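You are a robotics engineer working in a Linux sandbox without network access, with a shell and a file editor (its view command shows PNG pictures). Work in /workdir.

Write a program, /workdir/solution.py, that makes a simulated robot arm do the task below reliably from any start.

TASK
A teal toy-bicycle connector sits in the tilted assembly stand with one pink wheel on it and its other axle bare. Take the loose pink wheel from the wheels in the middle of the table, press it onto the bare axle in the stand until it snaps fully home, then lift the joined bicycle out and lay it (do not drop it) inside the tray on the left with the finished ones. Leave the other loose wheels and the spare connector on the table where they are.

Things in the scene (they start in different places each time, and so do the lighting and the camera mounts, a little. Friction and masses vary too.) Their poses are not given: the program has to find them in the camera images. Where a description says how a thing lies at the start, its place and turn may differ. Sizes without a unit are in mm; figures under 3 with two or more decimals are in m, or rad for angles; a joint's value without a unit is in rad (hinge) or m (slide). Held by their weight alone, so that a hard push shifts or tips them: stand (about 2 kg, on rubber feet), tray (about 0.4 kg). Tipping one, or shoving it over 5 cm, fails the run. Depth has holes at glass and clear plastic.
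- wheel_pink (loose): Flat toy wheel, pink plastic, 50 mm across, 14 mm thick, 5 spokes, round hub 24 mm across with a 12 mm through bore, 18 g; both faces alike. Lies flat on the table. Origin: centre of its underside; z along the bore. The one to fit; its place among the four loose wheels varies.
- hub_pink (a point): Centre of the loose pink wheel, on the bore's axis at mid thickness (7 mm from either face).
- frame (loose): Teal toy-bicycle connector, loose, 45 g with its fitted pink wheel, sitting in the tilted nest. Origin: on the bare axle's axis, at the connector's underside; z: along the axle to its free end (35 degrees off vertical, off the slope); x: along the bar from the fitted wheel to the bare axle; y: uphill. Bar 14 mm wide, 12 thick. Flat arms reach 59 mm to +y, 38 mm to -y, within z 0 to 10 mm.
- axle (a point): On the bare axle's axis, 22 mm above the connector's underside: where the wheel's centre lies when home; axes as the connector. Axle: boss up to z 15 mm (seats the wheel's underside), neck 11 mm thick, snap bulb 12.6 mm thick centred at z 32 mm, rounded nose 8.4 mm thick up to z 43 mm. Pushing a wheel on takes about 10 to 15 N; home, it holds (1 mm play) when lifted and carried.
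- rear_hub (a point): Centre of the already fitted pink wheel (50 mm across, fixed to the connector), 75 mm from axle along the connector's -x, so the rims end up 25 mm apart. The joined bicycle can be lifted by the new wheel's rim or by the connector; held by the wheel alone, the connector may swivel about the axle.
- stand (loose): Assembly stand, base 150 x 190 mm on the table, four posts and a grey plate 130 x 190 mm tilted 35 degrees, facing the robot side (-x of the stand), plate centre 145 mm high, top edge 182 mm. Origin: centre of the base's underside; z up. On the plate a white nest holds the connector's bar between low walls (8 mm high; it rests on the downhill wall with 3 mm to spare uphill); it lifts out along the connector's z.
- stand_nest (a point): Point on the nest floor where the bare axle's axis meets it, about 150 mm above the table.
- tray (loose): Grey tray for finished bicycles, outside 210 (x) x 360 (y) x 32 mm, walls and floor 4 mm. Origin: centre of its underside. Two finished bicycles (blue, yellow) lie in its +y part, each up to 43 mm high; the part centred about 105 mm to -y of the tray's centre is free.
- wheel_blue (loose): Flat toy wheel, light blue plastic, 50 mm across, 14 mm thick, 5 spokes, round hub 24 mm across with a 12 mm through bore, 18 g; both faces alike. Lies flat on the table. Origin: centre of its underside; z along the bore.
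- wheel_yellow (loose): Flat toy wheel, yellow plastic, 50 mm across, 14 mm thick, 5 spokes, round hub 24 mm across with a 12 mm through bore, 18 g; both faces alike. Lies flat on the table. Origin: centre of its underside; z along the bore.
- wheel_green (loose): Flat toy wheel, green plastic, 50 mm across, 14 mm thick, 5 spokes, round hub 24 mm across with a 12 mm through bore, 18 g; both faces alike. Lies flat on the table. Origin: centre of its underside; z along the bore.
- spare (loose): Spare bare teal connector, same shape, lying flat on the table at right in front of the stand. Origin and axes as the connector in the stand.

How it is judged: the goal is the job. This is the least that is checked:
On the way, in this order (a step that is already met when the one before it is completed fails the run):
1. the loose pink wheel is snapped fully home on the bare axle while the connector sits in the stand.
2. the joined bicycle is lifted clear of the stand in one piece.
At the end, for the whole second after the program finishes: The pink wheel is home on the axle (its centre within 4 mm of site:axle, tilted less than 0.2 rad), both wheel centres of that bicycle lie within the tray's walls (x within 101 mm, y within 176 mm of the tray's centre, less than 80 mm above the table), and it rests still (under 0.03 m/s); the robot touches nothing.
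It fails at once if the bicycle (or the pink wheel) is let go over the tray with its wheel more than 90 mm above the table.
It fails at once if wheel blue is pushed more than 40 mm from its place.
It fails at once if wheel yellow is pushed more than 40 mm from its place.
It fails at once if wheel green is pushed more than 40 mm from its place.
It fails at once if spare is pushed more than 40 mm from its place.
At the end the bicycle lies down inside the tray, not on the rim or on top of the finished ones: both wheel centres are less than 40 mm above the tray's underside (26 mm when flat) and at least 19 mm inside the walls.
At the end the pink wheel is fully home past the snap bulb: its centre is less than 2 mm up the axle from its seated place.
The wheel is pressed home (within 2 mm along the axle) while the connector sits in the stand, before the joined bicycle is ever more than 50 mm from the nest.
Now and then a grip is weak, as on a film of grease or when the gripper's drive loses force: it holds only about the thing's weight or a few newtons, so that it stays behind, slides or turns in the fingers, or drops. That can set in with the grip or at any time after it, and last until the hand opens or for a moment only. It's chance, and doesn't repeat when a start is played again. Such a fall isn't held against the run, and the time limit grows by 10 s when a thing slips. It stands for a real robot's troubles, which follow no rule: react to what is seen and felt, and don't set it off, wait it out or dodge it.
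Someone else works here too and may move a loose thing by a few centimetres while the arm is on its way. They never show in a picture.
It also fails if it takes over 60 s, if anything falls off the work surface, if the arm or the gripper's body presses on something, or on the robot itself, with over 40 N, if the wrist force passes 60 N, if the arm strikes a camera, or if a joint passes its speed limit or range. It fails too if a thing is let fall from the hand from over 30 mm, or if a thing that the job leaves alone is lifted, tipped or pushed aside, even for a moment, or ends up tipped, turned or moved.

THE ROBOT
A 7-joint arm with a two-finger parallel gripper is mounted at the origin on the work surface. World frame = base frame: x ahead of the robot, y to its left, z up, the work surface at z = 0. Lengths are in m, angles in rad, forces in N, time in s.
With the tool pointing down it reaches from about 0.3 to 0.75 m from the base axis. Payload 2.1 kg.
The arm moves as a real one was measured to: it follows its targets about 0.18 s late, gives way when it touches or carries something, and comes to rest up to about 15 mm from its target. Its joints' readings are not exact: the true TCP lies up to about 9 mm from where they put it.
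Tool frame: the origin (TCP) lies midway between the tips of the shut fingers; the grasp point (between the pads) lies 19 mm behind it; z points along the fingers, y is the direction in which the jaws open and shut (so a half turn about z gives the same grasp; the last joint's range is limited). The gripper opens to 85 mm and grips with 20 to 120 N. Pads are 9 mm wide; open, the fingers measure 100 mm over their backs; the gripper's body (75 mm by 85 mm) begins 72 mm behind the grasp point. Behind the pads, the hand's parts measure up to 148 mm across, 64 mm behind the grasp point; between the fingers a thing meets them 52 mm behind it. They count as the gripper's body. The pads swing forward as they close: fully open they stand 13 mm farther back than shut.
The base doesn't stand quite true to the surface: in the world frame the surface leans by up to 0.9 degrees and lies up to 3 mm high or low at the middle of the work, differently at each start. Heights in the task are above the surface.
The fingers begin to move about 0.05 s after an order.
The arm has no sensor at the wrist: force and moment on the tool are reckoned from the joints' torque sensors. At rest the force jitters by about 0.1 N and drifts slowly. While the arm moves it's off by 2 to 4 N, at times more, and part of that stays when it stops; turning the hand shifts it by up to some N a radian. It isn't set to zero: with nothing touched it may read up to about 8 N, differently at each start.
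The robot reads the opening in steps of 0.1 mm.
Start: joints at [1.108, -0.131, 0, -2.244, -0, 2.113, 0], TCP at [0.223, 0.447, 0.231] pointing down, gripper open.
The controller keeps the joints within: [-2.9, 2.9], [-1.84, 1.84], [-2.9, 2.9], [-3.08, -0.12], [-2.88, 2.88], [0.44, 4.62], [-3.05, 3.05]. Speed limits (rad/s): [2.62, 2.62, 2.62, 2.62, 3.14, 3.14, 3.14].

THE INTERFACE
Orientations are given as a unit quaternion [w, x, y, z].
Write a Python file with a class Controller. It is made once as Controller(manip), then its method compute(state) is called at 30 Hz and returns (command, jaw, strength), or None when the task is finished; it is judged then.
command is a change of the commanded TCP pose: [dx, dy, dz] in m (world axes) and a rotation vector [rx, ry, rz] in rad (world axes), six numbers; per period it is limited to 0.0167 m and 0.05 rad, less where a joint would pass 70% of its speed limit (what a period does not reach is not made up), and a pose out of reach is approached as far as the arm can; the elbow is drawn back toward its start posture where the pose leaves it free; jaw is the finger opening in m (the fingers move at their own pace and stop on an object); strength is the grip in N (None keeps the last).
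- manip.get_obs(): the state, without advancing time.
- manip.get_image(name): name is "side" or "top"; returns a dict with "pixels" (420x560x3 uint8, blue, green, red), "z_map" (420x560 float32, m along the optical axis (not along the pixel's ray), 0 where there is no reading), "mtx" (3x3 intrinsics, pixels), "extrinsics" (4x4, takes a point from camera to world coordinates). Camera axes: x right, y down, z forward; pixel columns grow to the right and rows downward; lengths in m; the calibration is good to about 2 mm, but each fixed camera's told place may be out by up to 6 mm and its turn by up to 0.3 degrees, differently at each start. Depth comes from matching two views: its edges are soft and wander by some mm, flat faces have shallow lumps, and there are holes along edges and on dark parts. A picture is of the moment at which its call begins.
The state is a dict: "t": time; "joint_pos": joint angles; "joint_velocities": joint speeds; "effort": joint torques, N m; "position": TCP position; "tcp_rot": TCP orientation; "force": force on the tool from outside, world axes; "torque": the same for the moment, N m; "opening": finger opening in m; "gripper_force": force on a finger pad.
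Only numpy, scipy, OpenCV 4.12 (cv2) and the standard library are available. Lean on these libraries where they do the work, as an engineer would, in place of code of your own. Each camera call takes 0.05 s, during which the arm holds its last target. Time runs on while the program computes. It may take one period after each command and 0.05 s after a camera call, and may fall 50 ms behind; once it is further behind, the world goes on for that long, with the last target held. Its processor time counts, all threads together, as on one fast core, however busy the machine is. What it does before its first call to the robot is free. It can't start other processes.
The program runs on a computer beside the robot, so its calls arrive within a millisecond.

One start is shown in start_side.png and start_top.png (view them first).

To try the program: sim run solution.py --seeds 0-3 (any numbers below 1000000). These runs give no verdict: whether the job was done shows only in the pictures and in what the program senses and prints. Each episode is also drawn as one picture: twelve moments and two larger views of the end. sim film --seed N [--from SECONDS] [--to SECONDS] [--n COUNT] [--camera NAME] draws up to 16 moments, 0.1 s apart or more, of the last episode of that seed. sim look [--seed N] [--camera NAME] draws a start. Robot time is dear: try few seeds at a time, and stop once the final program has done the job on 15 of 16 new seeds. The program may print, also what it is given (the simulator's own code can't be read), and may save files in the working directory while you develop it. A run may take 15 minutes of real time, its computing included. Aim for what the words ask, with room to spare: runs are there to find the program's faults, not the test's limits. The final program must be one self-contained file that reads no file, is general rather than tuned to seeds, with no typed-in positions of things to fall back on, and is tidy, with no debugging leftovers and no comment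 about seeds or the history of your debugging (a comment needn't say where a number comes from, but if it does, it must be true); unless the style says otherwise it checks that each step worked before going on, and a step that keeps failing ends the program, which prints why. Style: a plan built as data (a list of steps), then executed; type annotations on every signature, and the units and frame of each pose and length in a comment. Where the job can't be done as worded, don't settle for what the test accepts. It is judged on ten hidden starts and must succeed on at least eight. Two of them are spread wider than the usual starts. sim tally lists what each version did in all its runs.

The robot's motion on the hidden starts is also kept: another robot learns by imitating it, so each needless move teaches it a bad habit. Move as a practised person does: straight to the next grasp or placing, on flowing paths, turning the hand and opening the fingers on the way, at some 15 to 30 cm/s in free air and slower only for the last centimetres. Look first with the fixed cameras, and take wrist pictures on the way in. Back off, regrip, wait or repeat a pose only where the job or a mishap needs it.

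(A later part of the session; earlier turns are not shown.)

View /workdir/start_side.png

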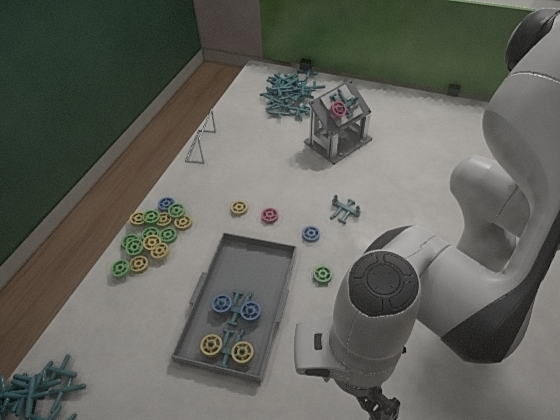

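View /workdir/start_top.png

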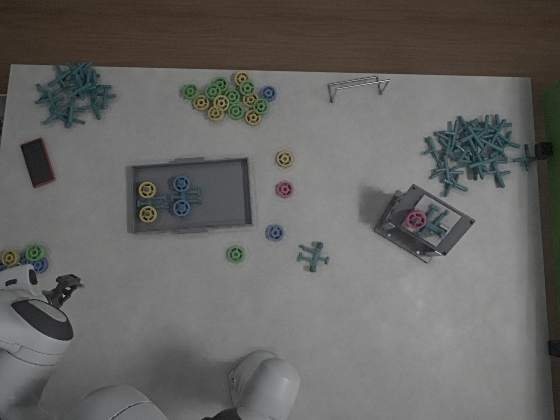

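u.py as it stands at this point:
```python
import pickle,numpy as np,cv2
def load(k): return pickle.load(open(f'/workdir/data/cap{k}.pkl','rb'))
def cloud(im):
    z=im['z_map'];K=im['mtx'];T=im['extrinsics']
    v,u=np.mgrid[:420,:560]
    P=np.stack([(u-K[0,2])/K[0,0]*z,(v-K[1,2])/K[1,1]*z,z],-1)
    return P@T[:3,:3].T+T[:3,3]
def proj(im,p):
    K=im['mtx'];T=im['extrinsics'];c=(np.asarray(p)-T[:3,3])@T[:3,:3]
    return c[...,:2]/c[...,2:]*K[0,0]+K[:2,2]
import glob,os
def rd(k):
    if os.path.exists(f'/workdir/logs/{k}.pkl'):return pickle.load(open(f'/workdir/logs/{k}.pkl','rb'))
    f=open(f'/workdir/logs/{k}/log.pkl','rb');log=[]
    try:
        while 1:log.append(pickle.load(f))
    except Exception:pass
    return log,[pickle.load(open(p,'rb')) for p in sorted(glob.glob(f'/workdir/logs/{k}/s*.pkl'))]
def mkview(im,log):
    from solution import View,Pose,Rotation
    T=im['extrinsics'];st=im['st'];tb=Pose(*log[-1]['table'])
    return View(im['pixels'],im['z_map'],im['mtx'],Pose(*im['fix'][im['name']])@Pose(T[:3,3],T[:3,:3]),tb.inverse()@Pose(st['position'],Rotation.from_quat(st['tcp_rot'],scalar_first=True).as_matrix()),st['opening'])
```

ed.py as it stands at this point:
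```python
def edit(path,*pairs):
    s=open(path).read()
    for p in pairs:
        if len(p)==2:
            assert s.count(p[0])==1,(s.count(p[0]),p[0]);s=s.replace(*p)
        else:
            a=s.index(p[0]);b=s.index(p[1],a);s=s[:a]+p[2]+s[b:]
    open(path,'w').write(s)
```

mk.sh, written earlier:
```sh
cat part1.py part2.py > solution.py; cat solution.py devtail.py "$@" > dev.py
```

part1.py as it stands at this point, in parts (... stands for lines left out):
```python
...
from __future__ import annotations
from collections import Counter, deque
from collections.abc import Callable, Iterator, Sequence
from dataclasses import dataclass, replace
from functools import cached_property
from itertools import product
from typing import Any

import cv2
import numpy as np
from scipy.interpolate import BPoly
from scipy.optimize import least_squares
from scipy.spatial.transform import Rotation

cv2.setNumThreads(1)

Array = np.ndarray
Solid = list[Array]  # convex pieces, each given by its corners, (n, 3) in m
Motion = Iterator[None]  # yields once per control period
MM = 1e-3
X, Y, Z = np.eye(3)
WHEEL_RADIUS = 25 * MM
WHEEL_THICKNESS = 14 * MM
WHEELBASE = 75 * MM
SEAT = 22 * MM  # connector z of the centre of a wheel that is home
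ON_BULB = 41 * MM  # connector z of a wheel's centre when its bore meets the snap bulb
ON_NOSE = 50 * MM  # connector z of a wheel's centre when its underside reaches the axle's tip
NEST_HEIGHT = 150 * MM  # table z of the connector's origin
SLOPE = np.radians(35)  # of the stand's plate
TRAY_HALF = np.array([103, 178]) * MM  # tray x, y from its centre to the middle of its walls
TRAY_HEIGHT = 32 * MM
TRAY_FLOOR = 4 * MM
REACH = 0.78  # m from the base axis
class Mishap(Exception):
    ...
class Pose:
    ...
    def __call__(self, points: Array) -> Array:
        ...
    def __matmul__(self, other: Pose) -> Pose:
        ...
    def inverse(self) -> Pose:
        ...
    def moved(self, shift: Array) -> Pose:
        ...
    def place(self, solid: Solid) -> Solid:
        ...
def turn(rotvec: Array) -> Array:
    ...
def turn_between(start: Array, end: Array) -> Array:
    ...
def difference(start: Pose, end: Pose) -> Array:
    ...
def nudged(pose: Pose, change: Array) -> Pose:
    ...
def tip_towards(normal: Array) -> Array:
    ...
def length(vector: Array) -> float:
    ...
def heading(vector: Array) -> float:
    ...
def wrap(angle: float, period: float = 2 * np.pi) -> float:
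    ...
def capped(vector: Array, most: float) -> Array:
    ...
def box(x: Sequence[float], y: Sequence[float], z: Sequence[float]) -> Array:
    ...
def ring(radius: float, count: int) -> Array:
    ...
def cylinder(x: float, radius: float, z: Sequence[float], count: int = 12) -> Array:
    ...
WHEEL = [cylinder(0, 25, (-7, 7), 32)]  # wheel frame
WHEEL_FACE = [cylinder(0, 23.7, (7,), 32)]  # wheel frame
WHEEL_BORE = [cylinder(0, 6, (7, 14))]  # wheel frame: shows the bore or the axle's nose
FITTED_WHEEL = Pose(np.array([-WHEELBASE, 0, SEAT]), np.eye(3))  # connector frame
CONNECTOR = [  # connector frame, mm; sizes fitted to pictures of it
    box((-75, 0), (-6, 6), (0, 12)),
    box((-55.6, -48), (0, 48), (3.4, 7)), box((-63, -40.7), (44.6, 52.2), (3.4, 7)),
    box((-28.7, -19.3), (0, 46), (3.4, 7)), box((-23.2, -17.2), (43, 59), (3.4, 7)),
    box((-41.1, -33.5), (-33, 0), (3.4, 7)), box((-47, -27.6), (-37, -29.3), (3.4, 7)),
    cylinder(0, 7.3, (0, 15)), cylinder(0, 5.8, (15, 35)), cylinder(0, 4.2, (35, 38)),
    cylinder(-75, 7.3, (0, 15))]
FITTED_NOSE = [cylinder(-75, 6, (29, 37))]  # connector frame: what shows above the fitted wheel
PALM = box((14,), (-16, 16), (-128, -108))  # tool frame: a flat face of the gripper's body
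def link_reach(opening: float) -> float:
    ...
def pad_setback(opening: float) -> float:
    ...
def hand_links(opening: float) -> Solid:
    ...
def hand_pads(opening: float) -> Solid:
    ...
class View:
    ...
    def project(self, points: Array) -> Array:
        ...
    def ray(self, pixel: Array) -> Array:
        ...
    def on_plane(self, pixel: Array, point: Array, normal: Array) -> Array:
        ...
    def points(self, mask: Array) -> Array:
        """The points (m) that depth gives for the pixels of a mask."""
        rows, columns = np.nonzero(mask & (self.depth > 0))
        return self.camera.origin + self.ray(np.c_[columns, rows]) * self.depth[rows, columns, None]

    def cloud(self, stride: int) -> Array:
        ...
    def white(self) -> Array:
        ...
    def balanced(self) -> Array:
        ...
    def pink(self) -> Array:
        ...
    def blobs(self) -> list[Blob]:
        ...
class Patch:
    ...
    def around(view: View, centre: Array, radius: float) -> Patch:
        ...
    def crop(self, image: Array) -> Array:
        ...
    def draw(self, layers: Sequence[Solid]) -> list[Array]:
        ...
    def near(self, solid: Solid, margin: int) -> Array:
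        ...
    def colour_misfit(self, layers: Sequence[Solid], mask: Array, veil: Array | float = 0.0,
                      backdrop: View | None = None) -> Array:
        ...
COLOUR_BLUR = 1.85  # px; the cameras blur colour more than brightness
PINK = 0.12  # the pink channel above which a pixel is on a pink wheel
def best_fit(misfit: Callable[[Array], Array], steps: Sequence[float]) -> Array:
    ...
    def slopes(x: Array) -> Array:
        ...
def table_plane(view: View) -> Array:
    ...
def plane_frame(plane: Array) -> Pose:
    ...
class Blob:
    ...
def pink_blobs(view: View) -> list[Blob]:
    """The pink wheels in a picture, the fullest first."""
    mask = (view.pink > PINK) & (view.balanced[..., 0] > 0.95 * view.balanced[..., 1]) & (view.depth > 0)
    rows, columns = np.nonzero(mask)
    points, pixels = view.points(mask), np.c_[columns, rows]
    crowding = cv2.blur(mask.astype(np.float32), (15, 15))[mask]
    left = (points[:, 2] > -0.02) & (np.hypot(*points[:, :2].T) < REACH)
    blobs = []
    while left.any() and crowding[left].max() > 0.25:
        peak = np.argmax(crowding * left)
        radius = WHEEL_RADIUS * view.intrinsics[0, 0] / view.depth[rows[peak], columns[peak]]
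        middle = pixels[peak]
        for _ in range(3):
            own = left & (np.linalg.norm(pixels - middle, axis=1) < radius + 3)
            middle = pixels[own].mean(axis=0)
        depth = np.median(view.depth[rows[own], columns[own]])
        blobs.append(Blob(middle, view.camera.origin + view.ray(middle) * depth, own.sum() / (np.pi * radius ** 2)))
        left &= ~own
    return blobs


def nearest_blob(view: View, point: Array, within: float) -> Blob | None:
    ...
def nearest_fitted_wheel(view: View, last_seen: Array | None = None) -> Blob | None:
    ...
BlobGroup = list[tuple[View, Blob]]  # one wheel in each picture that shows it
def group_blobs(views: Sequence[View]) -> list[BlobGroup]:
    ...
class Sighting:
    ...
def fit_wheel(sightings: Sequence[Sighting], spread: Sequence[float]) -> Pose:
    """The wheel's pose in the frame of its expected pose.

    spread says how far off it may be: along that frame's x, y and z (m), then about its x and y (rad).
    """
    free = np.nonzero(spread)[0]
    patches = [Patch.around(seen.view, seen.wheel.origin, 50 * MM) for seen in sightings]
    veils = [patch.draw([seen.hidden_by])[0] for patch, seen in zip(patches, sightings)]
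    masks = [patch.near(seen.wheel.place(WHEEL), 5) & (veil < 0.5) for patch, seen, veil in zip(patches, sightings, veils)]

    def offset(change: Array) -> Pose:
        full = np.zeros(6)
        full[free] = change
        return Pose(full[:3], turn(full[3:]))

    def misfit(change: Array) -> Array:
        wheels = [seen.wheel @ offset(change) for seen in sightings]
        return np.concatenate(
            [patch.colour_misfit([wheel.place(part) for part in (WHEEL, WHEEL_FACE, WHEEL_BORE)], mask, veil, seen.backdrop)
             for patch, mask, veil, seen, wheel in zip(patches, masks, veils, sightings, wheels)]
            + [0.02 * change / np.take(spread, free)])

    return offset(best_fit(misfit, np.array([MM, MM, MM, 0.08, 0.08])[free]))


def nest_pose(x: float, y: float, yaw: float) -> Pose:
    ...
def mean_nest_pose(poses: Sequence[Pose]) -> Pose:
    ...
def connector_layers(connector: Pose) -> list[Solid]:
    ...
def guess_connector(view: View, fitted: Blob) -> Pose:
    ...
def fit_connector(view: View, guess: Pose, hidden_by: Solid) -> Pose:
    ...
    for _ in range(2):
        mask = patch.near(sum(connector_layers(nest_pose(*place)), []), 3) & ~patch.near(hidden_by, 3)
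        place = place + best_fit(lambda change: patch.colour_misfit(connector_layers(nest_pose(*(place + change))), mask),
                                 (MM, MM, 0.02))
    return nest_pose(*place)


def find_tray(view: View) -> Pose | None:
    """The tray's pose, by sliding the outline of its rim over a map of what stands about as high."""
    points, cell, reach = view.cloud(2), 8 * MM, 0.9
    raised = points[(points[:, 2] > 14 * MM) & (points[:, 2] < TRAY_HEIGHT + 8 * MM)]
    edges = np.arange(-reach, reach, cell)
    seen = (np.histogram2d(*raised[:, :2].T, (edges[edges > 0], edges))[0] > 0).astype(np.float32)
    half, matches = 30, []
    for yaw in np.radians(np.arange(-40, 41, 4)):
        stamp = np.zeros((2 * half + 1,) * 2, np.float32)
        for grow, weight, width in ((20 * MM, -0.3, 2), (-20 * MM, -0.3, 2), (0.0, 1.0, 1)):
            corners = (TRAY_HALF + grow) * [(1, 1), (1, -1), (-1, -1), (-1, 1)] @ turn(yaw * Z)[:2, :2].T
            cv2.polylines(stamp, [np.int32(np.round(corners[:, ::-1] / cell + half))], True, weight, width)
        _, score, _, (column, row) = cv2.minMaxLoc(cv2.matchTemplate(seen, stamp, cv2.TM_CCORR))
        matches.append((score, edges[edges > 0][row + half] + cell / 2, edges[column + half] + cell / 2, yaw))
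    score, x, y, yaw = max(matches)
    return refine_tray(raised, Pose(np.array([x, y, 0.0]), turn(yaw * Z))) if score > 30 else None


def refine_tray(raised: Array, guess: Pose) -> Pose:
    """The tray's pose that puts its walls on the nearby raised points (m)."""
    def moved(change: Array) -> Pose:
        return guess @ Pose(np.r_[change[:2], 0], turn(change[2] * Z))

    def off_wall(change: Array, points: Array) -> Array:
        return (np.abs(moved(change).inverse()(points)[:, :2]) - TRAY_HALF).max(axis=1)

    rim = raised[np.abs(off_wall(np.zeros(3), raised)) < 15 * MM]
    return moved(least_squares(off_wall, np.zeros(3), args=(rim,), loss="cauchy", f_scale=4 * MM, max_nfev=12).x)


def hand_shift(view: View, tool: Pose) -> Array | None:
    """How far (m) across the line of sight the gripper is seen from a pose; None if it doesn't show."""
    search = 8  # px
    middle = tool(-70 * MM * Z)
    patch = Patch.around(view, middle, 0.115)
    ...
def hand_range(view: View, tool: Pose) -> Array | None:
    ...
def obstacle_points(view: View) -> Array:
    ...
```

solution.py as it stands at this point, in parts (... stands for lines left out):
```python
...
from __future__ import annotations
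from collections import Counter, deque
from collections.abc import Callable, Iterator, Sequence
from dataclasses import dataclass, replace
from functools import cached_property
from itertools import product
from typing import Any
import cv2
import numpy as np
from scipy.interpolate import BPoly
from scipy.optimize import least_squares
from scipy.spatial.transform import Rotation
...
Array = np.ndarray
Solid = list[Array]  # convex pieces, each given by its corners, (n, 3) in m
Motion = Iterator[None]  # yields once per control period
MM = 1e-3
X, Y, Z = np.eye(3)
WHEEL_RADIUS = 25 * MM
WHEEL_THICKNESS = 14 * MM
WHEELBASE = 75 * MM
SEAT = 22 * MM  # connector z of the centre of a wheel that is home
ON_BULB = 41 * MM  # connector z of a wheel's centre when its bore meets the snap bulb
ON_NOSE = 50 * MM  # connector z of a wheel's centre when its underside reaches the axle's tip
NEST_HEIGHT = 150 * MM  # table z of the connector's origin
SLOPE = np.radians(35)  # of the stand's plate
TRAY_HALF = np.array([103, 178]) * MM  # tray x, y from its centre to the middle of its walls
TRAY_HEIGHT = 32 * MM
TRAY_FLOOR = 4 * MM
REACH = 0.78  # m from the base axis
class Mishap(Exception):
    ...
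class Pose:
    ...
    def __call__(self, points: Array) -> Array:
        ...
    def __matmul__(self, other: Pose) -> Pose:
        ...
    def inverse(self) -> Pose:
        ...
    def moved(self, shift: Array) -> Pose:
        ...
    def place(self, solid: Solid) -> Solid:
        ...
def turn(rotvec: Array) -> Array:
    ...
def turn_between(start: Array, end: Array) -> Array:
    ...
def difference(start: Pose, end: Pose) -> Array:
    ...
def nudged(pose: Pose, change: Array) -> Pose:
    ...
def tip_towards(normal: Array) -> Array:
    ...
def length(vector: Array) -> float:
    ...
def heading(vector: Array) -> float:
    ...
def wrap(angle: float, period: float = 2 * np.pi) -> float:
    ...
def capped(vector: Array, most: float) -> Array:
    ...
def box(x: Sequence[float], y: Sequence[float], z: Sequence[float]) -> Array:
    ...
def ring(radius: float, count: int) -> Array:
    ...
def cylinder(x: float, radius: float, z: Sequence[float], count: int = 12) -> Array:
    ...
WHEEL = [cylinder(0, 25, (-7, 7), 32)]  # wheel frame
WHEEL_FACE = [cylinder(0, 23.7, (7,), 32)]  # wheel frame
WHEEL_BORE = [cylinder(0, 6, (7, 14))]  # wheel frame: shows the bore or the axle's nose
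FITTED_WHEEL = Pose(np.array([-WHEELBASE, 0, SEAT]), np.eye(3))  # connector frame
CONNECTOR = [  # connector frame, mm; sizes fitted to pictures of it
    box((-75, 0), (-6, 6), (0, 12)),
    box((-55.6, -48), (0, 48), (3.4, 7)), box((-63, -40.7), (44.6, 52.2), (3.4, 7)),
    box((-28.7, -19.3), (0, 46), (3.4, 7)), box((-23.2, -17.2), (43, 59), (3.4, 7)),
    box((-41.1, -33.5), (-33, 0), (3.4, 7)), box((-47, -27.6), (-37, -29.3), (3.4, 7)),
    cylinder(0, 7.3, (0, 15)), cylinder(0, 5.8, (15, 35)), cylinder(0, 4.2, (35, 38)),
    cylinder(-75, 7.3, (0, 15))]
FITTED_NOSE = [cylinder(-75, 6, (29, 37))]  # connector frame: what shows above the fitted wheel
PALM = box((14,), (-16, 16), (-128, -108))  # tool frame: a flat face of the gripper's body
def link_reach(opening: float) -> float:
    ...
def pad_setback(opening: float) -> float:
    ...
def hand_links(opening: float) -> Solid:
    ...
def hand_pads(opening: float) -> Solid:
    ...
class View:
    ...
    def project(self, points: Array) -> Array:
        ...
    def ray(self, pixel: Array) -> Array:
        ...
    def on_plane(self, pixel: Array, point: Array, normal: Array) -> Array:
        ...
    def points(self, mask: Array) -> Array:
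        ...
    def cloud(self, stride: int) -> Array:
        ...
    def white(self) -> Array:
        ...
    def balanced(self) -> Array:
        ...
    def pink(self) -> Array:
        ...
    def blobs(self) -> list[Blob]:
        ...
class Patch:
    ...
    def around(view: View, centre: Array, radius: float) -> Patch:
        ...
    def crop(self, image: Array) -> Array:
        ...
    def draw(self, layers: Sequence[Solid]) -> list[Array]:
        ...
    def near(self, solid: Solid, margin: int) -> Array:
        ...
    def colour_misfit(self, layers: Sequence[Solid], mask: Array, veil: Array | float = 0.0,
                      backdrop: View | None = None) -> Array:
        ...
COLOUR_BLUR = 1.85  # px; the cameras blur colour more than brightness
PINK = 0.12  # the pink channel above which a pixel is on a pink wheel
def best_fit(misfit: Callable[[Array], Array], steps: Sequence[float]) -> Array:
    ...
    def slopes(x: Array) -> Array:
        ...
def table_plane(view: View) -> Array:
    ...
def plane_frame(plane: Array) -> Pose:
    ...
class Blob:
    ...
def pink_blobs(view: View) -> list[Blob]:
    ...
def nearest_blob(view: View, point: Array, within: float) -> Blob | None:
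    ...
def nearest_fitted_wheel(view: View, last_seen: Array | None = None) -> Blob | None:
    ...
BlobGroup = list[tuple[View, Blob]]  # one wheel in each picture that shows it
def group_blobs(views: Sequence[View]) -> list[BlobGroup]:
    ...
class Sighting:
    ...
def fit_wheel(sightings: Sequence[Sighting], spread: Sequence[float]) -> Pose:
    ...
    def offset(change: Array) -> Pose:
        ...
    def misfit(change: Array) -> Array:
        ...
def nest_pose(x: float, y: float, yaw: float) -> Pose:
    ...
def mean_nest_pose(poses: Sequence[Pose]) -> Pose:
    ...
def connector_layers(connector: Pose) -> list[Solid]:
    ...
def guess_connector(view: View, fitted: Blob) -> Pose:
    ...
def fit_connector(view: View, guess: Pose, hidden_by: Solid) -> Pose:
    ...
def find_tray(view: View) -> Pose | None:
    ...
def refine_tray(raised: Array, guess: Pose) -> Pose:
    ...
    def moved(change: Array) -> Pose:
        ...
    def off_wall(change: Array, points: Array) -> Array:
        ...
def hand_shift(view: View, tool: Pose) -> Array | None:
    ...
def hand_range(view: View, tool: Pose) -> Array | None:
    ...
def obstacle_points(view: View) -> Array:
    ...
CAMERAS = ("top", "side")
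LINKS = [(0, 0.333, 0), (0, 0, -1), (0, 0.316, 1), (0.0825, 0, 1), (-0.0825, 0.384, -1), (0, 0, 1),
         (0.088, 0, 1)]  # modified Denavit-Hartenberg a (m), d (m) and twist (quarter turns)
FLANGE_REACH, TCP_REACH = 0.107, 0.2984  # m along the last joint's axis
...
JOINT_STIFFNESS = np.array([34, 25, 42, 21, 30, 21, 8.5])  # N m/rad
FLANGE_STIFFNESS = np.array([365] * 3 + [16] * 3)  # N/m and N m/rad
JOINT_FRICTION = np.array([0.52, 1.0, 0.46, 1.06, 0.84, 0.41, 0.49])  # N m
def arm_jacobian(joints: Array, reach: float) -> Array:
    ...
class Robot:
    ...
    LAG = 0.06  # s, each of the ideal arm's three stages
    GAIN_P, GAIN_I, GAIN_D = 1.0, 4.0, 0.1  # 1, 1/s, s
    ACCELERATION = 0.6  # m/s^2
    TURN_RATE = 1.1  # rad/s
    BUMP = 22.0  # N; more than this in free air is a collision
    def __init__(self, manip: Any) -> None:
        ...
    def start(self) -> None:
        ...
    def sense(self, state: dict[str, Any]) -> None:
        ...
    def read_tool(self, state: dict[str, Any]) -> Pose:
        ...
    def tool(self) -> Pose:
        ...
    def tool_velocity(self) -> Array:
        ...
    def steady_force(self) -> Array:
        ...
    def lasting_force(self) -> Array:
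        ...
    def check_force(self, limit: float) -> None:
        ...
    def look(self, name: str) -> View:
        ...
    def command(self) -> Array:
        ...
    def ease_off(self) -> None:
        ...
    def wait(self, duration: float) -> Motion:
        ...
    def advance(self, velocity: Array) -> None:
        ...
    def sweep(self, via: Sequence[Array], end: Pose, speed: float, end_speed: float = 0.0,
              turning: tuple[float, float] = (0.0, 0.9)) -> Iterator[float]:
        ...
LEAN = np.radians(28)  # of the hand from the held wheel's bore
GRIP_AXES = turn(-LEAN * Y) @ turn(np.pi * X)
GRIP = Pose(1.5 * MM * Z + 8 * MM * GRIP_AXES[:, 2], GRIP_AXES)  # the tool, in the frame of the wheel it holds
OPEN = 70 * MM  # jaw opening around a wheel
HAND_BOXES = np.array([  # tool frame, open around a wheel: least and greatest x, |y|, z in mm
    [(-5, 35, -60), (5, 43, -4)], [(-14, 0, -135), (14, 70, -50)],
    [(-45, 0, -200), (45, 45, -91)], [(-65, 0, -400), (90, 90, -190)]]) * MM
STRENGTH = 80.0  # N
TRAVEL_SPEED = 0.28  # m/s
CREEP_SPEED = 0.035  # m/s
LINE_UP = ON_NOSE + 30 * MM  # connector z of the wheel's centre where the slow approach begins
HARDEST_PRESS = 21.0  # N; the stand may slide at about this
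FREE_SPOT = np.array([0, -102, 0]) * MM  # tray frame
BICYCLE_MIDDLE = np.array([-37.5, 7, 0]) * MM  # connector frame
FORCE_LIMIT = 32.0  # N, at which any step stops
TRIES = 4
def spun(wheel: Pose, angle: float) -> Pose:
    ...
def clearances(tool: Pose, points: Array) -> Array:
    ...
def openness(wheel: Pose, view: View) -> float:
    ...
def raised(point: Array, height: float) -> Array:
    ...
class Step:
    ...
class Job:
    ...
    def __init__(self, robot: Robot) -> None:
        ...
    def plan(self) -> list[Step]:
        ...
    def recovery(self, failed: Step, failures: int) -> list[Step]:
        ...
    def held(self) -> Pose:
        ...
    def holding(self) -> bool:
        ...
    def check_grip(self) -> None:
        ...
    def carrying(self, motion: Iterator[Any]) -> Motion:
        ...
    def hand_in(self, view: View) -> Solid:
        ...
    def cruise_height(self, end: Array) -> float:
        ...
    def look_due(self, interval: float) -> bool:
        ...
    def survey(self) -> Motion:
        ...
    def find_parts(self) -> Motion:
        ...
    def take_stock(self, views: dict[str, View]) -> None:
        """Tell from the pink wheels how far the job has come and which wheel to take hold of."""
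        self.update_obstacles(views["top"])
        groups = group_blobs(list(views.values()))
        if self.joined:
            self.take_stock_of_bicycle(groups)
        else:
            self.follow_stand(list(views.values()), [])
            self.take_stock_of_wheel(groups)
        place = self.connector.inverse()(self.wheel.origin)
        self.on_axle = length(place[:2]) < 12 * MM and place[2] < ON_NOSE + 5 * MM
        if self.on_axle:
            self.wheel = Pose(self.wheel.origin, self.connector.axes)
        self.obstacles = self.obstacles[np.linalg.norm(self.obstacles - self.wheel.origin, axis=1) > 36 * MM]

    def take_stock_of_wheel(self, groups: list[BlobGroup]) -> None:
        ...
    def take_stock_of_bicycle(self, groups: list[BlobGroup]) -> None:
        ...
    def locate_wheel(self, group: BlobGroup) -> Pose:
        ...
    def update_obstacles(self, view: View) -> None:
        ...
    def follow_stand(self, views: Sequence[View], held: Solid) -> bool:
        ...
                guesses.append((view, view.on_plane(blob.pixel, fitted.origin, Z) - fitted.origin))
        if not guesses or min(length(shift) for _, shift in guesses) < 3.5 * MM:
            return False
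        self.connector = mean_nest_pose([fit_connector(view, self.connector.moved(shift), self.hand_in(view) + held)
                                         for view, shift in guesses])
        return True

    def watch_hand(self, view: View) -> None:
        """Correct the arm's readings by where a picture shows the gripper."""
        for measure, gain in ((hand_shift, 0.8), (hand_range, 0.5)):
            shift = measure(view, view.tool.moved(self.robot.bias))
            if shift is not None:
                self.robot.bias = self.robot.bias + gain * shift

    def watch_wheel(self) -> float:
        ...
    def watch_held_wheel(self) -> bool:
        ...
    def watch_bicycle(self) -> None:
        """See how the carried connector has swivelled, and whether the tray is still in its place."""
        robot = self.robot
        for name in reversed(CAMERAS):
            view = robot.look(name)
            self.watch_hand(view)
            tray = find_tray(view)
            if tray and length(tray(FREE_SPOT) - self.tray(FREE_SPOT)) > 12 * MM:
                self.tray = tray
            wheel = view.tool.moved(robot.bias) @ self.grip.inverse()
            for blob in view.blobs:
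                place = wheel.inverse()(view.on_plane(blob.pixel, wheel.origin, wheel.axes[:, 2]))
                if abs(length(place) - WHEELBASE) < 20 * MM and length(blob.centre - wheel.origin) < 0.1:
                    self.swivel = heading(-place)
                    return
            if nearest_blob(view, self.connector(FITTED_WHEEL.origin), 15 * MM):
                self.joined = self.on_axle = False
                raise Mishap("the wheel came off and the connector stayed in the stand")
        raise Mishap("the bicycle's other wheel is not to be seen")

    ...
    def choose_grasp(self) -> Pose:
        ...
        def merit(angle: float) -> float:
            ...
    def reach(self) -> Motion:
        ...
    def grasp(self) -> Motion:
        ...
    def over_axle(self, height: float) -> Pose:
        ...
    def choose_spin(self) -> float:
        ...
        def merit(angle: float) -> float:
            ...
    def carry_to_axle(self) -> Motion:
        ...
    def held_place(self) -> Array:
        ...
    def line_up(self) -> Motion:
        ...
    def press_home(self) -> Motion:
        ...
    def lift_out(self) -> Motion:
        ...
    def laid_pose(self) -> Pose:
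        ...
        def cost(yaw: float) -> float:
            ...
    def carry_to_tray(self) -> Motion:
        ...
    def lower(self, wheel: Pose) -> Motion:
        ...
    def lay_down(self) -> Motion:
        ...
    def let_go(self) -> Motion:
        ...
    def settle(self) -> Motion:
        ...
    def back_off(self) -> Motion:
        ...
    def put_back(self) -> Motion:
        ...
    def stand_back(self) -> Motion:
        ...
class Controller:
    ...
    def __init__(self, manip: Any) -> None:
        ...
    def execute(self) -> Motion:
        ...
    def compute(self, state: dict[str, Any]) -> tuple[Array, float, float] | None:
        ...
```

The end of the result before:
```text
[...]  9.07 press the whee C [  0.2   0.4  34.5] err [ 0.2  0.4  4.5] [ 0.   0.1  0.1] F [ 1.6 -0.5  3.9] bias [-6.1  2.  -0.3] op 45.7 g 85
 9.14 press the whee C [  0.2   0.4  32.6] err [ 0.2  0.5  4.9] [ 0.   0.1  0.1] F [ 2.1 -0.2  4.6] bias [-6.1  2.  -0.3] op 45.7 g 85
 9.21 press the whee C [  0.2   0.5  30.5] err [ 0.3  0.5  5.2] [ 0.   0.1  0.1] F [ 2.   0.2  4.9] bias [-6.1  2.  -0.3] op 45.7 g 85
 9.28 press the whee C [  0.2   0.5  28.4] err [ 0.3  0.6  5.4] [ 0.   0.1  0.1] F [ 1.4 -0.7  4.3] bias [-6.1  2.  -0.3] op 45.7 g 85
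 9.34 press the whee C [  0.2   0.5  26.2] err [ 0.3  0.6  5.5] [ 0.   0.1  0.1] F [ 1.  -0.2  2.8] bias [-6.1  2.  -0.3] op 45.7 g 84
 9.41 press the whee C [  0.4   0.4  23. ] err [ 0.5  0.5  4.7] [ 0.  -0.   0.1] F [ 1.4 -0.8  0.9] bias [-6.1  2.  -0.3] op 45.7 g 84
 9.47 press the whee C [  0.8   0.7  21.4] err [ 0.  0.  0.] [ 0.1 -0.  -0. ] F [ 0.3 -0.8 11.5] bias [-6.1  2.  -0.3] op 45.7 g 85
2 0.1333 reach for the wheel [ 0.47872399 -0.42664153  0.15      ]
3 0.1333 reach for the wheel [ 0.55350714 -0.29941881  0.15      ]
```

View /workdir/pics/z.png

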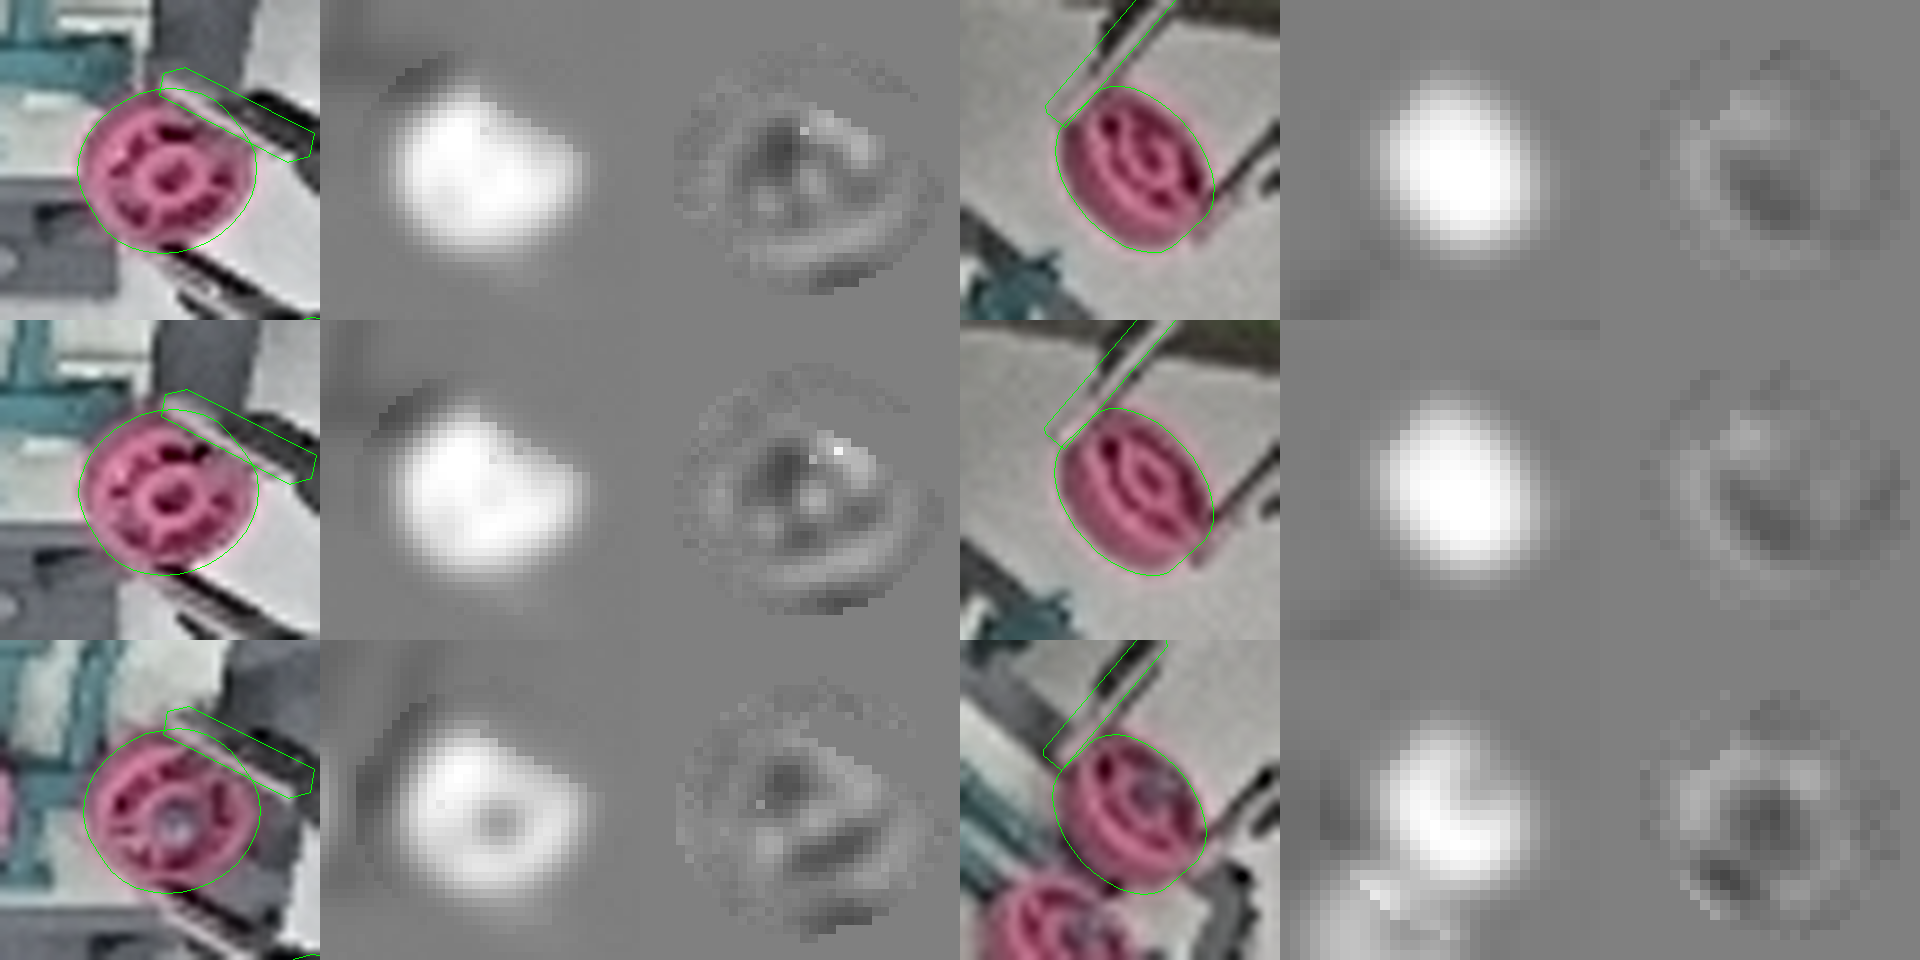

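```bash
cd /workdir; cat > t6.py <<'E'
import sys,solution as So
from solution import *
from u import *
np.set_printoptions(precision=1,suppress=True,linewidth=220,sign=' ')
def cases(keys):
  for k in keys:
    log,shots=rd(k);pr=[l for l in log if 'press' in l['step']]
    if not pr: continue
    C=Pose(*pr[0]['conn']);home=[l for l in pr if l['t']<10.32][-1] if k=='0' else None
    if home is None:
        t1=[s for s in shots if 'press' in s['step']]
        if not t1: continue
        home=[l for l in pr if l['t']<t1[0]['st']['t']-.01][-2]
    tool=Pose(*home['tool']).moved(-home['bias']);b=C(SEAT*Z)-(tool@GRIP.inverse()).origin
    sh=[s for s in shots if ('line' in s['step'] or 'press' in s['step']) and s['st']['t']<home['t']+.3]
    for i in range(0,len(sh)-1,2):
        if k=='0' and i==4:continue
        yield k,i,C,b,[(mkview(im,log),mkview([x for x in shots if x['name']==im['name']][1],log)) for im in sh[i:i+2]]
def est(V,b,C):
    S=[]
    for v,e in V:
        tool=v.tool.moved(b);S.append(Sighting(v,tool@GRIP.inverse(),tool.place([hand_pads(.05)[int(tool.inverse()(v.camera.origin)[1]>0)]]+hand_links(.05)),e))
    return b+S[0].wheel.axes@So.fit_wheel(S,(.005,.005,.004,0,0)).origin
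if __name__=='__main__':
  D=list(cases(sys.argv[1:]));F0,B0=So.WHEEL_FACE,So.WHEEL_BORE
  for name,(F,B) in dict(full=(F0,B0),noface=([],B0),plain=([],[])).items():
    So.WHEEL_FACE,So.WHEEL_BORE=F,B;rng=np.random.default_rng(0);print(name);A=[];far=[]
    for k,i,C,b,V in D:
        e=(est(V,est(V,b,C),C)-b)@C.axes*1e3;A.append(e);f=[length((est(V,b+rng.normal(0,.004,3),C)-b)@C.axes*1e3-e) for _ in range(8)];far+=f;print('  ',k,i,e,np.array(f))
    print('  rms',np.sqrt((np.array(A)**2).mean(0)),np.percentile(far,[50,90,100]))
E
OPENBLAS_NUM_THREADS=1 python3 t6.py 0 1 2 3
```

```text
full
   0 0 [ 0.2  0.5  2.3] [ 0.5  0.3  0.4  0.2  1.   0.4  0.4  0.6]
   0 2 [ 0.3 -0.1  2.3] [ 0.2  0.4  0.2  0.5  0.1  1.1  0.9  0.8]
   1 0 [-1.6  1.1  0.1] [ 0.7  0.3  0.5  0.8  0.9  0.7  0.3  0.9]
   1 2 [-0.7  1.  -1.4] [ 2.8  0.6  0.7  0.6  0.5  3.   0.7  0.2]
   1 4 [-1.5  1.4 -0.9] [ 0.2  0.2  0.2  0.2  1.6  0.1  1.1  0.2]
   2 0 [ 1.   0.3 -0.9] [ 0.5  1.1  1.1  0.4  0.2  0.6  1.5  0.6]
   2 2 [ 1.1  0.1 -1. ] [ 0.5  0.5  0.7  1.1  0.4  1.5  0.2  0.8]
   2 4 [ 2.1 -1.1 -3.1] [ 0.8  0.2  0.5  1.3  0.4  0.5  0.6  0.8]
   3 0 [ 0.6  0.9  2.1] [ 0.3  0.9  1.3  0.9  0.2  0.5  0.9  0.4]
   3 2 [ 0.7  1.   0.3] [ 0.4  0.2  0.8  0.4  0.8  0.7  1.5  2.7]
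   3 4 [-0.2  0.2  1.5] [ 0.8  1.1  0.5  0.5  1.   0.7  0.7  0.1]
  rms [ 1.1  0.8  1.7] [ 0.6  1.2  3. ]
noface
   0 0 [ 0.   0.5  1.9] [ 0.2  0.1  0.2  0.1  1.3  0.1  0.4  0.1]
   0 2 [ 0.  -0.2  1.9] [ 0.1  0.1  0.2  0.5  0.3  0.5  0.7  1.1]
   1 0 [-2.   1.  -1.8] [ 0.7  0.5  0.6  0.6  0.8  0.6  0.3  1. ]
   1 2 [-1.8  1.4 -1.9] [ 0.9  0.5  0.6  0.7  0.6  0.9  0.8  0.4]
   1 4 [-2.4  1.6 -2. ] [ 0.6  0.4  0.5  0.6  1.8  0.3  0.7  0.3]
   2 0 [-0.6  1.4  0.9] [ 0.4  0.6  0.5  0.3  0.2  0.6  0.5  0.4]
   2 2 [-0.2  1.2  0.6] [ 0.8  0.6  0.8  1.   0.6  1.   0.4  0.9]
   2 4 [ 0.7 -0.2 -1.7] [ 0.6  0.3  0.2  0.8  0.6  0.4  0.3  0.3]
   3 0 [ 0.   1.   0.6] [ 0.2  0.8  1.3  0.6  0.6  0.1  0.8  0.3]
   3 2 [ 0.1  1.1 -1.1] [ 0.5  0.4  0.7  0.1  0.4  0.6  0.6  3.3]
   3 4 [-0.5  0.4 -0.1] [ 0.8  0.9  1.   0.8  1.   0.4  0.8  0.4]
  rms [ 1.1  1.   1.5] [ 0.6  1.   3.3]
plain
   0 0 [ 0.2  0.5  1.4] [ 0.2  0.2  0.5  0.1  1.3  0.1  0.1  0.2]
   0 2 [ 0.3 -0.2  1.5] [ 0.1  0.4  0.4  0.1  0.2  0.4  0.4  0.9]
   1 0 [-2.   1.  -1.8] [ 0.3  0.4  0.6  0.4  0.5  0.4  0.2  0.4]
   1 2 [-1.7  1.4 -2. ] [ 1.2  0.4  0.2  0.4  0.2  1.3  0.4  0.3]
   1 4 [-3.5  1.4 -2.1] [ 0.7  0.2  0.7  0.7  0.8  0.4  0.6  0.3]
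   2 0 [-0.5  1.3  0.8] [ 0.2  0.5  0.4  0.2  0.3  0.4  0.6  0.1]
   2 2 [-0.2  1.3  0.8] [ 0.5  0.6  0.6  0.7  0.5  0.6  0.4  0.7]
   2 4 [ 0.9 -1.2 -3. ] [ 0.6  0.2  0.6  1.   0.5  0.2  0.7  0.2]
   3 0 [ 0.   1.   0.6] [ 0.1  0.7  1.   0.6  0.5  0.1  0.7  0.5]
   3 2 [-0.1  1.1 -0.8] [ 0.4  0.4  0.6  0.4  0.5  0.8  0.6  2.5]
   3 4 [-1.9  0.9  1.9] [ 0.6  0.5  0.9  0.2  0.8  0.5  0.5  0.9]
  rms [ 1.5  1.1  1.7] [ 0.4  0.8  2.5]
```

```bash
cd /workdir; python3 - <<'E'
from ed import edit
edit('part1.py',
("    mask = (view.pink > PINK)","    rows, columns",'''    nearest = cv2.erode(np.where(view.depth > 0, view.depth, np.float32(9)), np.ones((7, 7)))
    view = replace(view, depth=np.where(view.depth > 0, view.depth, nearest))  # holes filled
    mask = (view.pink > PINK) & (view.balanced[..., 0] > 0.95 * view.balanced[..., 1])
'''),
("    mask = (view.pink > PINK) & (view.balanced[..., 0] > 0.95 * view.balanced[..., 1])\n",""),
("    nearest = cv2.erode(","    mask = (view.pink > PINK) & (view.balanced[..., 0] > 0.95 * view.balanced[..., 1])\n    nearest = cv2.erode("),
("    free = np.nonzero(spread)[0]\n","    free = np.nonzero(np.multiply(spread, (1, 1, len(sightings) > 1, 1, 1)))[0]  # one camera can't tell the range\n"),
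("def find_tray","def refine_tray",'''def find_tray(view: View) -> Pose | None:
    """The tray's pose, by sliding its rim's outline over what stands that high; None if its free end is hidden."""
    grid = np.zeros(view.depth.shape, bool)
    grid[::2, ::2] = view.depth[::2, ::2] > 0
    points, tall = view.points(grid), np.zeros(grid.shape, np.uint8)
    tall[grid] = points[:, 2] > TRAY_HEIGHT + 14 * MM
    beside_tall = cv2.dilate(tall, np.ones((15, 15)))[grid] > 0  # where depth smears from tall things to the table
    rim = points[(points[:, 2] > 14 * MM) & ~beside_tall]

    cell, half = 8 * MM, 30
    xs, ys = np.arange(0, 0.9, cell), np.arange(-0.9, 0.9, cell)
    seen = (np.histogram2d(rim[:, 0], rim[:, 1], (xs, ys))[0] > 0).astype(np.float32)
    matches = []
    for yaw in np.radians(np.arange(-40, 41, 4)):
        stamp = np.zeros((2 * half + 1,) * 2, np.float32)
        for grow, weight, width in ((20 * MM, -0.3, 2), (-20 * MM, -0.3, 2), (0.0, 1.0, 1)):
            corners = (TRAY_HALF + grow) * [(1, 1), (1, -1), (-1, -1), (-1, 1)] @ turn(yaw * Z)[:2, :2].T
            cv2.polylines(stamp, [np.int32(np.round(corners[:, ::-1] / cell + half))], True, weight, width)
        _, score, _, (column, row) = cv2.minMaxLoc(cv2.matchTemplate(seen, stamp, cv2.TM_CCORR))
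        matches.append((score, xs[row + half] + cell / 2, ys[column + half] + cell / 2, yaw))
    _, x, y, yaw = max(matches)
    tray = refine_tray(rim, Pose(np.array([x, y, 0.0]), turn(yaw * Z)))

    corners = TRAY_HALF * [(-1, 0), (-1, -1), (1, -1), (1, 0)]
    found = KDTree(tray.inverse()(rim)[:, :2])
    walls = [np.mean(found.query(np.linspace(a, b, 12))[0] < 10 * MM) for a, b in zip(corners, corners[1:])]
    return tray if walls[1] > 0.7 and np.mean(walls) > 0.6 else None


'''),
("from scipy.spatial.transform","from scipy.spatial import KDTree\nfrom scipy.spatial.transform"),
)
edit('part2.py',
('''            tray = find_tray(view)
            if tray and length(tray(FREE_SPOT) - self.tray(FREE_SPOT)) > 12 * MM:
                self.tray = tray
''',"            self.follow_tray(view)\n"),
("    def watch_hand(",'''    def follow_tray(self, view: View) -> None:
        """Take the tray's pose from a picture if that shows it to have been moved."""
        tray = find_tray(view)
        if tray and length(tray(FREE_SPOT) - self.tray(FREE_SPOT)) > 12 * MM:
            self.tray = tray

    def watch_hand('''),
('''        self.update_obstacles(views["top"])
''','''        self.update_obstacles(views["top"])
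        self.follow_tray(views["top"])
'''),
)
E
sh mk.sh touchtail.py; cat > t7.py <<'E'
import sys,time
from solution import *
from u import *
np.set_printoptions(precision=1,suppress=True,linewidth=220,sign=' ')
for k in sys.argv[1:]:
    log,shots=rd(k);T0=Pose(*log[2]['tray'])
    for im in shots[2:]:
        v=mkview(im,log);t0=time.process_time();T=find_tray(v);t1=time.process_time();B=v.blobs;t2=time.process_time()
        b=im['bias'];hs=hand_shift(v,v.tool.moved(b));hr=hand_range(v,v.tool.moved(b+(0 if hs is None else hs)))
        print(k,f"{im['st']['t']:.1f} {im['name']:4s} {im['step'][:12]:12s}",'tray',None if T is None else (T(FREE_SPOT)-T0(FREE_SPOT))[:2]*1e3,f'{(t1-t0)*1e3:.0f} {(t2-t1)*1e3:.0f}ms',[(round(x.centre[2]*1e3),round(float(x.share),2)) for x in B],'hand',None if hs is None else (b+hs+(0 if hr is None else hr))*1e3,hr is not None)
E
OPENBLAS_NUM_THREADS=1 python3 t7.py 1 2 3
cat > t8.py <<'E'
from solution import *
from u import load
import types
class M:
    def __init__(s,d):s.d=d
    def get_obs(s):return s.d['state']
    def get_image(s,n):return s.d['imgs'][0][n]
for k in range(12):
    m=M(load(k));r=Robot(m);r.sense(m.get_obs());j=Job(r);list(j.survey());g=j.choose_grasp()
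    near=j.obstacles[np.linalg.norm(j.obstacles-g.origin,axis=1)<.3]
    print(k,j.wheel.origin.round(3),round(np.degrees(heading(g.axes[:,0]))),round(clearances(g@GRIP,near).min()*1e3,1),'spin',round(np.degrees(j.choose_spin())),[round(np.degrees(openness(spun(j.connector,j.choose_spin()),v))) for v in j.first_views.values()],find_tray(j.first_views['top']) is not None,find_tray(j.first_views['side']) is not None)
E
python3 t8.py
```

```text
1 0.1 top  survey the s tray [ 0.9 -3. ] 42 13ms [(167, 1.24), (5, 1.34)] hand None False
1 0.2 side survey the s tray [ 0.2 -0.8] 24 10ms [(5, 1.21), (168, 1.09)] hand None False
1 2.2 side reach for th tray [ 0.4 -3.6] 26 8ms [(5, 1.18), (195, 0.26)] hand [ 2.4  1.1  2.9] True
1 2.5 side reach for th tray [ 0.6 -3.6] 23 9ms [(8, 1.2), (176, 0.39)] hand [ 2.4  2.9  2.9] True
1 2.8 side reach for th tray [ 1.4 -3.1] 26 11ms [(8, 1.2)] hand [ 2.6  4.2  3.1] True
1 3.0 side reach for th tray [ 0.6 -3.6] 25 11ms [(6, 1.22)] hand [ 3.3  1.9  0.4] True
1 3.3 side reach for th tray [ 0.2 -3.7] 28 12ms [(6, 1.17)] hand [ 3.7  0.  -1.7] True
1 3.6 side grasp the wh tray [ 0.8 -4. ] 26 11ms [(9, 1.16)] hand [ 2.7  1.9  0.3] True
1 7.8 top  line the whe tray [ 0.3  2.6] 24 10ms [(216, 1.18), (169, 1.24)] hand [ 2.2  1.4  7.2] True
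1 7.9 side line the whe tray [ 0.5 -3.9] 28 12ms [(167, 1.1), (223, 0.97)] hand [ 3.8  1.   3.9] True
1 8.3 top  line the whe tray [-0.6  2.6] 24 10ms [(168, 1.23), (197, 1.2)] hand [ 2.1  2.5  9.9] True
1 8.3 side line the whe tray [-0.1 -4.7] 26 10ms [(166, 1.11), (204, 1.0)] hand [ 3.7  0.9  3.4] True
1 10.0 top  press the wh tray [-0.2  1.7] 25 9ms [(168, 1.18), (168, 1.08)] hand None True
1 10.1 side press the wh tray [ 0.7 -3.6] 24 9ms [(165, 1.16), (171, 0.96)] hand None True
1 11.9 side lift the bic tray [ 0.7 -4.2] 26 10ms [(219, 0.99), (220, 1.03)] hand [ 1.5  3.7  3.3] True
1 13.1 side carry the bi tray None 26 10ms [(67, 1.13), (57, 1.24)] hand [-0.7  0.6  1.5] True
1 14.9 top  find the par tray None 26 9ms [] hand None False
1 14.9 side find the par tray None 27 10ms [(27, 1.25), (25, 1.2)] hand [-0.3  0.6  0.9] True
2 0.1 top  survey the s tray [-1.9  5.4] 24 8ms [(166, 1.16), (6, 1.25)] hand None False
2 0.2 side survey the s tray [ 1.4 -6.5] 23 7ms [(8, 1.21), (171, 0.9)] hand None False
2 2.0 side reach for th tray [-0.6 -0.4] 22 7ms [(8, 1.2), (260, 0.38)] hand [-1.6  3.7 -1.1] True
2 2.2 side reach for th tray [ 0.4 -0.6] 24 7ms [(8, 1.19)] hand [-1.2  4.7 -0.7] True
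2 2.5 side reach for th tray [-0.3 -0.3] 22 6ms [(10, 1.2)] hand [-1.6  6.9  0.5] True
2 2.8 side grasp the wh tray [-0.5 -0.1] 21 6ms [(7, 1.16)] hand [-1.6  7.6  0.7] True
2 3.1 side grasp the wh tray [-0.2  0.2] 18 8ms [(8, 1.21), (189, 0.56)] hand [-0.8  5.5 -1.9] True
2 7.2 top  line the whe tray [-1.3  1.9] 19 7ms [(166, 1.18), (220, 1.15)] hand [ 2.7  6.5  2.9] True
2 7.3 side line the whe tray [-0.1  0.3] 22 6ms [(219, 0.95), (169, 0.95)] hand None True
2 7.6 top  line the whe tray [-2.5  1.6] 25 8ms [(165, 1.18), (223, 1.16)] hand [ 3.5  6.1  0.7] True
2 7.7 side line the whe tray [-0.2  0.2] 26 8ms [(228, 0.92), (173, 0.94)] hand None True
2 9.5 top  press the wh tray [-3.1  2.1] 24 7ms [(167, 1.15), (166, 1.11)] hand [ 2.1  6.4  2.5] True
2 9.6 side press the wh tray [-0.5 -0.3] 27 9ms [(171, 1.22), (171, 0.72)] hand [ 0.4  4.2 -1.5] True
2 11.8 side lift the bic tray [-0.2  0.3] 26 7ms [(227, 0.89), (216, 1.07)] hand [-1.4  6.3 -1.4] True
2 13.2 side carry the bi tray None 27 8ms [(72, 1.04), (62, 1.18)] hand None True
2 13.7 side carry the bi tray None 25 7ms [(62, 1.05), (53, 1.16)] hand [-1.8  7.1 -4.2] True
2 15.2 side lift the bic tray None 21 7ms [(138, 1.19), (153, 0.87)] hand [-4.8  9.6  1.7] True
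2 15.9 side carry the bi tray None 21 7ms [(61, 1.16), (71, 1.02)] hand [-3.2  8.5 -0.5] True
2 17.4 side lift the bic tray None 21 7ms [(141, 1.17), (153, 0.87)] hand [-4.8  9.5  2.1] True
2 18.1 side carry the bi tray None 20 6ms [(58, 1.17), (69, 1.04)] hand [-2.6  8.1 -1. ] True
2 19.6 side lift the bic tray None 24 7ms [(142, 1.16), (159, 0.9)] hand [-5.5  9.6  3.2] True
2 20.4 side carry the bi tray None 23 9ms [(68, 1.07), (58, 1.17)] hand [-3.2  9.3  0.6] True
2 20.7 side carry the bi tray None 22 7ms [(60, 1.09), (48, 1.17)] hand [-2.4  8.2 -1.2] True
2 21.0 side carry the bi tray None 21 8ms [(63, 1.11), (52, 1.17)] hand [-1.8  7.6 -2.8] True
3 0.1 top  survey the s tray None 25 8ms [(166, 1.21), (5, 1.37)] hand None False
3 0.2 side survey the s tray [-0.  -3.8] 23 8ms [(8, 1.21), (168, 1.16)] hand None False
3 2.5 side reach for th tray [-1.4 -8. ] 23 7ms [(165, 1.18), (7, 1.2)] hand [10.   2.9 -2.8] True
3 2.8 side reach for th tray [-1.1 -7.9] 21 8ms [(167, 1.16), (7, 1.19)] hand [10.7  3.7 -3.2] True
3 3.1 side reach for th tray [-1.5 -7.7] 24 8ms [(167, 1.16), (7, 1.19)] hand None True
3 3.4 side grasp the wh tray [-1.9 -7.4] 24 7ms [(168, 1.14), (7, 1.15)] hand None True
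3 3.7 side grasp the wh tray [-2.1 -8.1] 23 7ms [(168, 1.15), (8, 1.17)] hand None True
3 7.0 top  line the whe tray None 20 7ms [(212, 1.16), (165, 1.19)] hand [ 8.7  6.1  6.9] True
3 7.1 side line the whe tray [-0.9 -7.8] 22 7ms [(164, 1.18), (211, 1.13)] hand [ 9.4  4.2 -0.3] True
3 7.5 top  line the whe tray [ 0.6  1.2] 24 9ms [(192, 1.11), (166, 1.18)] hand [ 10.    6.    4.9] True
3 7.5 side line the whe tray [-1.4 -8.1] 23 7ms [(167, 1.18), (201, 1.14)] hand [10.4  1.7 -3.1] True
3 9.1 top  press the wh tray [-0.4 -1.3] 22 8ms [(163, 1.19), (168, 1.13)] hand None True
3 9.1 side press the wh tray [-1.8 -7.5] 22 7ms [(166, 1.14), (168, 1.17)] hand [ 9.9  4.6 -1.6] True
3 10.7 side lift the bic tray [-1.  -8.8] 22 7ms [(224, 1.05), (221, 1.05)] hand None True
3 11.9 side carry the bi tray None 23 8ms [(61, 1.11), (63, 1.21)] hand None True
3 13.9 top  find the par tray None 22 6ms [] hand None False
3 13.9 side find the par tray None 22 8ms [(28, 1.16), (25, 1.21)] hand [ 4.7  7.7  1.5] True
0 [0.427 0.034 0.007] 74 26.0 spin 160 [40, 46] True True
1 [ 0.485 -0.001  0.007] 80 17.6 spin 180 [45, 73] True False
2 [ 0.48  -0.127  0.007] 65 23.3 spin 170 [40, 59] True True
3 [0.433 0.044 0.007] 76 36.8 spin 180 [53, 80] True True
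4 [0.643 0.061 0.007] 75 20.8 spin 150 [40, 49] True True
5 [0.521 0.038 0.007] 74 31.0 spin 180 [43, 68] True False
6 [ 0.542 -0.114  0.011] 48 22.1 spin 180 [43, 66] True True
7 [ 0.511 -0.109  0.007] 68 11.5 spin 180 [40, 62] True True
8 [0.422 0.039 0.007] 75 43.5 spin 180 [39, 66] True True
9 [ 0.468 -0.08   0.007] 60 19.7 spin 180 [39, 61] True True
10 [0.49  0.088 0.007] 70 25.0 spin 180 [47, 75] True True
11 [0.442 0.068 0.007] 79 48.2 spin 170 [37, 45] True True
```

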